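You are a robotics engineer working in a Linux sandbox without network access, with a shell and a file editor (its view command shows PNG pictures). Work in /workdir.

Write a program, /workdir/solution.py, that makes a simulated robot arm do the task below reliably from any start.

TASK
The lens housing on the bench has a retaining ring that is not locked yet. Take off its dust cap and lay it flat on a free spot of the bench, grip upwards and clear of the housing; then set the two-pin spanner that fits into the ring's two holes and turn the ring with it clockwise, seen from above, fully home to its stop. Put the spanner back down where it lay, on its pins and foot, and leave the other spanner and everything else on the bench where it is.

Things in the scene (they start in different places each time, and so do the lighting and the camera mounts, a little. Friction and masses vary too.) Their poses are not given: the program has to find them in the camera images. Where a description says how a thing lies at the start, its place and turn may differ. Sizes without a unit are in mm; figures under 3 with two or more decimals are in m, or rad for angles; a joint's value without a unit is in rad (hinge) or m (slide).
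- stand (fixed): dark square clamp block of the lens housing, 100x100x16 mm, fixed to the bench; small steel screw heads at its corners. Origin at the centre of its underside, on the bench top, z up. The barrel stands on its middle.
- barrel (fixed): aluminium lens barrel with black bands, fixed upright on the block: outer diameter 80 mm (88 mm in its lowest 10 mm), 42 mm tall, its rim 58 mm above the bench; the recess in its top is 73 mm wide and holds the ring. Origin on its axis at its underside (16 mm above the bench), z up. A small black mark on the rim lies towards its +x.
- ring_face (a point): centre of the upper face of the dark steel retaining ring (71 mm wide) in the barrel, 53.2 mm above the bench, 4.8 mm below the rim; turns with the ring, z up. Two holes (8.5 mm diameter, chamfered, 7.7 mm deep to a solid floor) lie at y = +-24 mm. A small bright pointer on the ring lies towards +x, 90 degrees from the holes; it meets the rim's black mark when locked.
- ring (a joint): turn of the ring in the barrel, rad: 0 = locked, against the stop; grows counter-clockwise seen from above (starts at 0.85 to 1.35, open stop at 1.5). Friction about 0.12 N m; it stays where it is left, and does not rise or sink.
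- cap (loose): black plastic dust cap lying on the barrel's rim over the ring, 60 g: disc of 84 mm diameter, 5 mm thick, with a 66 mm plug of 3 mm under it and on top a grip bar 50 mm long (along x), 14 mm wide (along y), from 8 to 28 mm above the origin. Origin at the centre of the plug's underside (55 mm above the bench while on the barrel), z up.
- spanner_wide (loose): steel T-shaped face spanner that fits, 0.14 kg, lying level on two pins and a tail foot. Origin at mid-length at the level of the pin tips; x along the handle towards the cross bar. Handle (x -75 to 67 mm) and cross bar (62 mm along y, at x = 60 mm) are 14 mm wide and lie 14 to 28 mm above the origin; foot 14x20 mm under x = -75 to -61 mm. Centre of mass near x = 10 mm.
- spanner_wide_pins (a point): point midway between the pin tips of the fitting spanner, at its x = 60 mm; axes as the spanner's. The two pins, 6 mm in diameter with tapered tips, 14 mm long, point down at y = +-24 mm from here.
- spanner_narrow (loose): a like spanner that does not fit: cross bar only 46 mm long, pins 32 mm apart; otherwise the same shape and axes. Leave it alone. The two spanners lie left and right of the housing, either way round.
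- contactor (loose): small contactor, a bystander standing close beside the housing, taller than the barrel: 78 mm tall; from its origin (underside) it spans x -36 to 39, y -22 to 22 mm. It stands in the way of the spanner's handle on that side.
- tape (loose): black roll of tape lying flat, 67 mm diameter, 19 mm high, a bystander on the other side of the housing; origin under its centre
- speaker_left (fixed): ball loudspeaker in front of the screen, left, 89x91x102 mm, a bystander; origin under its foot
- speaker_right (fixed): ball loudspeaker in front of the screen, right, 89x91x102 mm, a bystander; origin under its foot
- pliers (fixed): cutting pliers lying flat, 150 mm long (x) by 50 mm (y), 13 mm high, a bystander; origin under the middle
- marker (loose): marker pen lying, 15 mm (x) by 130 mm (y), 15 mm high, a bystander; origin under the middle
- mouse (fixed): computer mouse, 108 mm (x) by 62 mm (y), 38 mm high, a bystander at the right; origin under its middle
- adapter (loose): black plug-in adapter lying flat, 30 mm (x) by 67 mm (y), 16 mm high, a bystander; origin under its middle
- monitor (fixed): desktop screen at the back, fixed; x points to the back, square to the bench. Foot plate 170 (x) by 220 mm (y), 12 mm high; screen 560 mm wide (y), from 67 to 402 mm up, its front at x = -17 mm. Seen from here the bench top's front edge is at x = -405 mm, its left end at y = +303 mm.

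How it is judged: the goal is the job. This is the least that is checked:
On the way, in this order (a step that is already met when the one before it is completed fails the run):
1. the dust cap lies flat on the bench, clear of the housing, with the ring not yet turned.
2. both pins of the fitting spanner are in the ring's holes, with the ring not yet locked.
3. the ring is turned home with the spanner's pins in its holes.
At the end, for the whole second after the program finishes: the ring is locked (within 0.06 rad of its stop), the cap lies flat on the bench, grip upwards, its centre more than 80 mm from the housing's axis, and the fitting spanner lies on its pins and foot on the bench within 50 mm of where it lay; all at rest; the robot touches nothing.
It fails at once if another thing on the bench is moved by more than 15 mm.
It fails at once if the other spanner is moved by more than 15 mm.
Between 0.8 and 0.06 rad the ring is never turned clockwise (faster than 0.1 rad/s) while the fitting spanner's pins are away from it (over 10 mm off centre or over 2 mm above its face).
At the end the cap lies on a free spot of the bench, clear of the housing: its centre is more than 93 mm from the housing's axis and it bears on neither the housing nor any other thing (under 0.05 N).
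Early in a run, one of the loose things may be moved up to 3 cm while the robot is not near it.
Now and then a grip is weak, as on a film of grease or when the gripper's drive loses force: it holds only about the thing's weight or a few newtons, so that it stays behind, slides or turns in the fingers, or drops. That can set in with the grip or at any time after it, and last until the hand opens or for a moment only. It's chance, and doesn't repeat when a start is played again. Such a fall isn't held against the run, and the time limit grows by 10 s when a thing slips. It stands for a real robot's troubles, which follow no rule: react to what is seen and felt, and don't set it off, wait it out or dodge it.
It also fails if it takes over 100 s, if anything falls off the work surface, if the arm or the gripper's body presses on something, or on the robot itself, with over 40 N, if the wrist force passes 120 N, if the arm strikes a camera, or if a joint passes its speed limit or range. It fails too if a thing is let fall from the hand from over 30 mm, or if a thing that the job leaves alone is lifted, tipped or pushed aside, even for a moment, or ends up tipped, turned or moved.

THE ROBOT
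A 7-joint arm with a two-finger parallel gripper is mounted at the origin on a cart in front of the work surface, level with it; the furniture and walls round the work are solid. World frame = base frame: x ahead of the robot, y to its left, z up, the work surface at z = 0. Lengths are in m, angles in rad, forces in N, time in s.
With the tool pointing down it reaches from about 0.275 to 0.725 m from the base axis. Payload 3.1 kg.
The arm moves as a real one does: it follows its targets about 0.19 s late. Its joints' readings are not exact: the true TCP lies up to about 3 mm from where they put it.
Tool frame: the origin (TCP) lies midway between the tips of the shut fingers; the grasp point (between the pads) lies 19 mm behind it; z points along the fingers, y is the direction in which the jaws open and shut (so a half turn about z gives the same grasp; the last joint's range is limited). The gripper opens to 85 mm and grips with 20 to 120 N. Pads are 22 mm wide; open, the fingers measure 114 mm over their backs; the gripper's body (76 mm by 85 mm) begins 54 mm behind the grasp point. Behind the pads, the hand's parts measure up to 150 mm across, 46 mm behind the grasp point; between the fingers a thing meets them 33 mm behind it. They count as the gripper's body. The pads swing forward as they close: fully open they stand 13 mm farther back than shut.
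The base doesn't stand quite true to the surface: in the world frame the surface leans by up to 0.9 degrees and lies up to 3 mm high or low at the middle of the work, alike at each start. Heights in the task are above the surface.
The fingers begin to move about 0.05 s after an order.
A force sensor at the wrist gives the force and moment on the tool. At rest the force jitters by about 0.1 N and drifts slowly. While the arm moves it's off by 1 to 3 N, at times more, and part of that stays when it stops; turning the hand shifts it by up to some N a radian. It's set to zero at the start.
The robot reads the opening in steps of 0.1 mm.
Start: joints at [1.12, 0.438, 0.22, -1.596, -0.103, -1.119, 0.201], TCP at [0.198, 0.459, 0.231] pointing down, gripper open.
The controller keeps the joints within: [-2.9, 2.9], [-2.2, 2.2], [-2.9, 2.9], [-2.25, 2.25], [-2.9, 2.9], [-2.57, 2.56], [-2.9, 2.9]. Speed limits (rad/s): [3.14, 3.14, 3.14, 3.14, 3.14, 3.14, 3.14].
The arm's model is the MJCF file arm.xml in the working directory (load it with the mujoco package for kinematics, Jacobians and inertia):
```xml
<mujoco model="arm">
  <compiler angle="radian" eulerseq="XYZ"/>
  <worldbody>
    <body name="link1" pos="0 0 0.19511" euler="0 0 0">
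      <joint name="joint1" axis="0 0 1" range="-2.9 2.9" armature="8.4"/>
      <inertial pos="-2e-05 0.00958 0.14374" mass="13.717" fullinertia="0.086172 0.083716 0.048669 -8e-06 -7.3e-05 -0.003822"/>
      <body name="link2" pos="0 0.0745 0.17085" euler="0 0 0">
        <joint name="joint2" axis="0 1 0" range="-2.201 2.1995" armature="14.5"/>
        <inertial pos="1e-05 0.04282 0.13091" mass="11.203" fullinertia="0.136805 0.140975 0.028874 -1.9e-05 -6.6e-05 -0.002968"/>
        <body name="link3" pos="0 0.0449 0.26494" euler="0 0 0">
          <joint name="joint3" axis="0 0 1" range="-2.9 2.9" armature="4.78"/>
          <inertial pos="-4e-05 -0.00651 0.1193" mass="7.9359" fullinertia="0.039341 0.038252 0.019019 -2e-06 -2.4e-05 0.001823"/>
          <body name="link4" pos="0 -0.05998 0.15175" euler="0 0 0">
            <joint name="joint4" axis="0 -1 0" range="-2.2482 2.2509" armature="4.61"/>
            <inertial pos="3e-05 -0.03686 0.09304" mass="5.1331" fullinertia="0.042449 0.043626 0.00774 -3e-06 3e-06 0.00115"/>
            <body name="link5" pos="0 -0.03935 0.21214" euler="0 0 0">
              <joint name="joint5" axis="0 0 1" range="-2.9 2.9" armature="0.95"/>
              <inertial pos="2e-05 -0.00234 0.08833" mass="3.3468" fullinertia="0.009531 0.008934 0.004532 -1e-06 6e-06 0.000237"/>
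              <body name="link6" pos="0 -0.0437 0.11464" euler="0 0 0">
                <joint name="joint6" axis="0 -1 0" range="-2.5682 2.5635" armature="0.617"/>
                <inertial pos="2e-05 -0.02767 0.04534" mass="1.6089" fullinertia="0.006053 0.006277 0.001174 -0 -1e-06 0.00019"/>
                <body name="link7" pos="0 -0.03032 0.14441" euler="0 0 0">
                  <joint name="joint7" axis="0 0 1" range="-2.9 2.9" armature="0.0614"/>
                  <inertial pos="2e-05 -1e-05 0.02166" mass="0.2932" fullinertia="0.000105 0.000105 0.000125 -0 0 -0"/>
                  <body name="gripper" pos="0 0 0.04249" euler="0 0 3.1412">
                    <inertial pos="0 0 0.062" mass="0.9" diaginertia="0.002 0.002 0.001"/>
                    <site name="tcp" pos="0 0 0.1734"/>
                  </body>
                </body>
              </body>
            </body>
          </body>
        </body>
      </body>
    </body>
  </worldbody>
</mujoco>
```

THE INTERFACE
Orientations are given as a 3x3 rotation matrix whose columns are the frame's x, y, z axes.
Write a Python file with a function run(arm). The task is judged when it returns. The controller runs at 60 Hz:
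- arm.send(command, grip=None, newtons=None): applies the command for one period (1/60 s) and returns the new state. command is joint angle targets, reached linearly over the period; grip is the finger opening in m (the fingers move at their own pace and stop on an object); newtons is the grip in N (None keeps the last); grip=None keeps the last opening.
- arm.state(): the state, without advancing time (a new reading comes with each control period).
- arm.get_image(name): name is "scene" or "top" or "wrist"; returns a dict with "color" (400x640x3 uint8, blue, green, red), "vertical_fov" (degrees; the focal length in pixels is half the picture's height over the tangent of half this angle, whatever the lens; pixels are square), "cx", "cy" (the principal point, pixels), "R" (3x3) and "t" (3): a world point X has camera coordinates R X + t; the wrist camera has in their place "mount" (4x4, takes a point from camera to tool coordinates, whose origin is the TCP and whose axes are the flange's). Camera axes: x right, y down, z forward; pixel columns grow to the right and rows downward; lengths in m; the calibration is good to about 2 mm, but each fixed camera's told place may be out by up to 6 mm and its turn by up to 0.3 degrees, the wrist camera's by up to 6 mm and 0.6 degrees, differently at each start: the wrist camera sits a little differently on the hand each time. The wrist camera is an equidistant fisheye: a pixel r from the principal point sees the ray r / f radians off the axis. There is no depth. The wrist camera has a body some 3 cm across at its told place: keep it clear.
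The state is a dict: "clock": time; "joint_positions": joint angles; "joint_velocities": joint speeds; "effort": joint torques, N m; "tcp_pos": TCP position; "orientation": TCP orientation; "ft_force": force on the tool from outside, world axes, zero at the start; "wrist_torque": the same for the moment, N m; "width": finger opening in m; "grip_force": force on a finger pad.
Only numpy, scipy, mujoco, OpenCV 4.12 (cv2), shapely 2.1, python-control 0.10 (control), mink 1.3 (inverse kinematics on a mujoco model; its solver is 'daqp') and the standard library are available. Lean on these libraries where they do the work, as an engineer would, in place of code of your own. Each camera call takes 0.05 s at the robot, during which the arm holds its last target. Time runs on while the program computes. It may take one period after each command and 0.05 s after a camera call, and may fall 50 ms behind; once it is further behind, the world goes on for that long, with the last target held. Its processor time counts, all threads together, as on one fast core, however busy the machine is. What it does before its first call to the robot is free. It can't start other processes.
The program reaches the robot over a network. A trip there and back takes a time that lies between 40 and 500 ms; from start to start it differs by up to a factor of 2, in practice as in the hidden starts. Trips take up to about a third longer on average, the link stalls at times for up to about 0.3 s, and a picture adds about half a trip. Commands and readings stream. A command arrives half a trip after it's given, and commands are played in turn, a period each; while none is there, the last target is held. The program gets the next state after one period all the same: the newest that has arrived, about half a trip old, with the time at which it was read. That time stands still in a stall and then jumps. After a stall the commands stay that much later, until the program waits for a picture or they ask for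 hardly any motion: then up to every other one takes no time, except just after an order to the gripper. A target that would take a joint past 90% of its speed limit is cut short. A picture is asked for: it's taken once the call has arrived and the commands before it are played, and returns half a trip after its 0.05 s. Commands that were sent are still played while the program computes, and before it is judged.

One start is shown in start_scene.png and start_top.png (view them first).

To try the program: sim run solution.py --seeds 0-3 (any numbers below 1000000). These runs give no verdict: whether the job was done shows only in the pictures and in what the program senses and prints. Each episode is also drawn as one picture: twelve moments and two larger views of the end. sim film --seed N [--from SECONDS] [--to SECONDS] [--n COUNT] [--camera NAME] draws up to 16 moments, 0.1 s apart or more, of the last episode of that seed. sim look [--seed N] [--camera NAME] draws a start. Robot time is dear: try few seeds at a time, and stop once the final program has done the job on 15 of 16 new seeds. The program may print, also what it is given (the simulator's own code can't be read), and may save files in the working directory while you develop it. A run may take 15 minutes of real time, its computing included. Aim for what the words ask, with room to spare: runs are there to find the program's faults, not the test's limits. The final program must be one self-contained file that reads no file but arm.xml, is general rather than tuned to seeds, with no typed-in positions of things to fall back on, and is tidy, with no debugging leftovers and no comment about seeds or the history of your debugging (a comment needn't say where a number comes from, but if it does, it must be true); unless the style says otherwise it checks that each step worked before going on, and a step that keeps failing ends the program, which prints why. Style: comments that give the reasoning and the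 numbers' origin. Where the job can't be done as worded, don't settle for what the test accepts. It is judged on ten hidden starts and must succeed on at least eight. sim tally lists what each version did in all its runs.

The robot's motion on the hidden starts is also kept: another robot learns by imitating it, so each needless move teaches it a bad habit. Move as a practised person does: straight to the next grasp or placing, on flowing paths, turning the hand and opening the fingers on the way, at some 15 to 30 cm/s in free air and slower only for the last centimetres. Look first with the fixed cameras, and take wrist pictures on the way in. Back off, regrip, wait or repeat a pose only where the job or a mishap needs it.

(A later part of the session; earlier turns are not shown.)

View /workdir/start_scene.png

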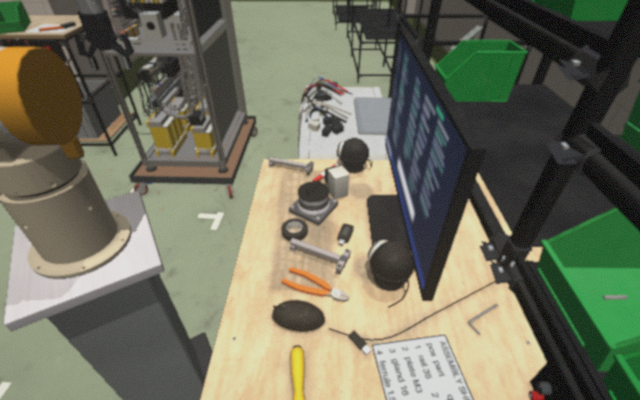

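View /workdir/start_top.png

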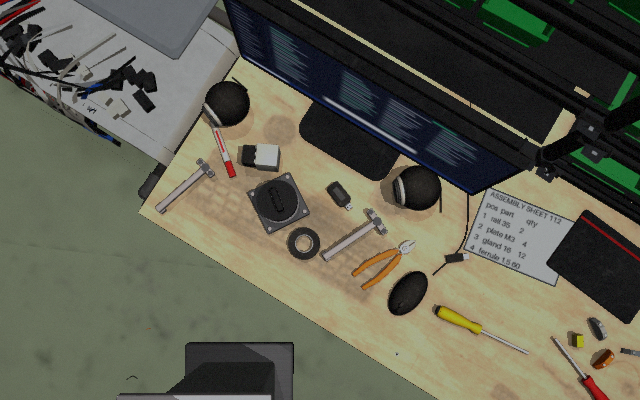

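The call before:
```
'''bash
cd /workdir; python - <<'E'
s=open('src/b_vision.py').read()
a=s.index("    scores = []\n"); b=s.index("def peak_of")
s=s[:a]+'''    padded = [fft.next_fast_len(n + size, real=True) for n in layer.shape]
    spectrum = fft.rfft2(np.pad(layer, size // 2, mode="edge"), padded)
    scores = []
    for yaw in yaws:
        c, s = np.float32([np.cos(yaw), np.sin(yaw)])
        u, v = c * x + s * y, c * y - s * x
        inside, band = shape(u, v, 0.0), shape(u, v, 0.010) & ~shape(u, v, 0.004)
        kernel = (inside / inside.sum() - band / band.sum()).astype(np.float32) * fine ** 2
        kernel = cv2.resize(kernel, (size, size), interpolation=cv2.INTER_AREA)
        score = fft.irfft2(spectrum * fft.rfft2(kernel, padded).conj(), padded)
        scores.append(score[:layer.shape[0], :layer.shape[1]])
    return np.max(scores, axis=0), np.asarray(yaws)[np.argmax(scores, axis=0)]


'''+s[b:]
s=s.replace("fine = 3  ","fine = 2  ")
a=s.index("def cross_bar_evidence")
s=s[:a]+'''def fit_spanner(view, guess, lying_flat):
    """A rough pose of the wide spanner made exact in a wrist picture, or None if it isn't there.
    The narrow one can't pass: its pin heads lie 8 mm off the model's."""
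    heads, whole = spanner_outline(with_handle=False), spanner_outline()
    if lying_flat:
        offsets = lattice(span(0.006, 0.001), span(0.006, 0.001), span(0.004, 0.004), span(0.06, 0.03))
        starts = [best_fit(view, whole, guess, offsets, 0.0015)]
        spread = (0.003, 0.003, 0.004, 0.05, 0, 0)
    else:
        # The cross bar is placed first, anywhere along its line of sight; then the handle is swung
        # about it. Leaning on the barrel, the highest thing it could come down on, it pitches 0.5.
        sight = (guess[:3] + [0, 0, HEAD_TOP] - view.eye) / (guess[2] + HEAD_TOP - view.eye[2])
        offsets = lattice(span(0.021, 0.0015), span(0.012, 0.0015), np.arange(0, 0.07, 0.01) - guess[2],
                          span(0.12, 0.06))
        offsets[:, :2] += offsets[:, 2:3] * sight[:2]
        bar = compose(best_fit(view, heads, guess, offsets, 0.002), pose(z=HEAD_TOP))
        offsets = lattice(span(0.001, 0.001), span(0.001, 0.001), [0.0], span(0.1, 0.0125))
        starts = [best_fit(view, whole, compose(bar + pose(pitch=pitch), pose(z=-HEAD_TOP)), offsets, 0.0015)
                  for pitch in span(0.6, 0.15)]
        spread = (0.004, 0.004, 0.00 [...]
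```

View /workdir/a.png

```text
bench 0.307 <__main__.Bench object at 0x7f0d24589940> 1.0
bench 0.272 <__main__.Bench object at 0x7f0d3e92bed0> 1.0
stand 0.677 [ 470.3 -131.4   -1.8  569.6    0.     0. ] 0.8
stand 0.139 [ 469.5 -129.5   -2.   573.9    0.     0. ] 0.82
stand 0.141 [ 4.698e+02 -1.300e+02 -5.000e-01  5.694e+02  0.000e+00  0.000e+00] 0.56
cap 0.013 [ 469.6 -129.3   54.5  569.4    0.     0. ] 0.76
0.2617993877991494 3.917808
stand 1.927 [ 469.7 -131.6   -1.9  572.7    0.     0. ] 0.55
cap 0.007 [ 469.3 -130.4   53.1  572.7    0.     0. ] 0.71
1.3089969389957472 3.1113765
ring 0.04 (array([ 4.70110346e-01, -1.30450428e-01, -9.07315563e-05,  5.16997134e+00,
        0.00000000e+00,  0.00000000e+00]), np.float64(1.0684476014957154)) 0.94
ring 0.038 (array([ 4.70297281e-01, -1.32239488e-01, -7.73334647e-06,  5.16200592e+00,
        0.00000000e+00,  0.00000000e+00]), np.float64(1.0517555302111914)) 0.81
ring 0.037 (array([ 4.69733621e-01, -1.32894446e-01,  3.22585069e-04,  5.15635700e+00,
        0.00000000e+00,  0.00000000e+00]), np.float64(1.0461066107139958)) 0.91
sp 0.08 [  414.6  -416.1     4.  -1123.3     0.      0. ] 0.93
sp 0.071 [  415.   -415.4     3.2 -1121.8     0.      0. ] 0.95
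sp 0.068 [  414.8  -415.6     3.8 -1121.9     0.      0. ] 0.94
held 0.02 [ 55.   -0.  -10.5   6.    0.    0. ] 0.85
held 0.02 [ 55.   -0.  -10.2   6.2   0.    0. ] 0.73
held 0.021 [ 55.2  -0.2 -10.2   4.4   0.    0. ] 0.88
findcap 1.145 [ 467.3 -260.1    2.     0.     0.     0. ] 0.25
findcap 0.385 [ 467.8 -128.1   55.8    0.     0.     0. ] 0.18
sp6 2.012 [  414.5  -415.9     3.2 -1122.8     6.     -3.5] 0.77
```

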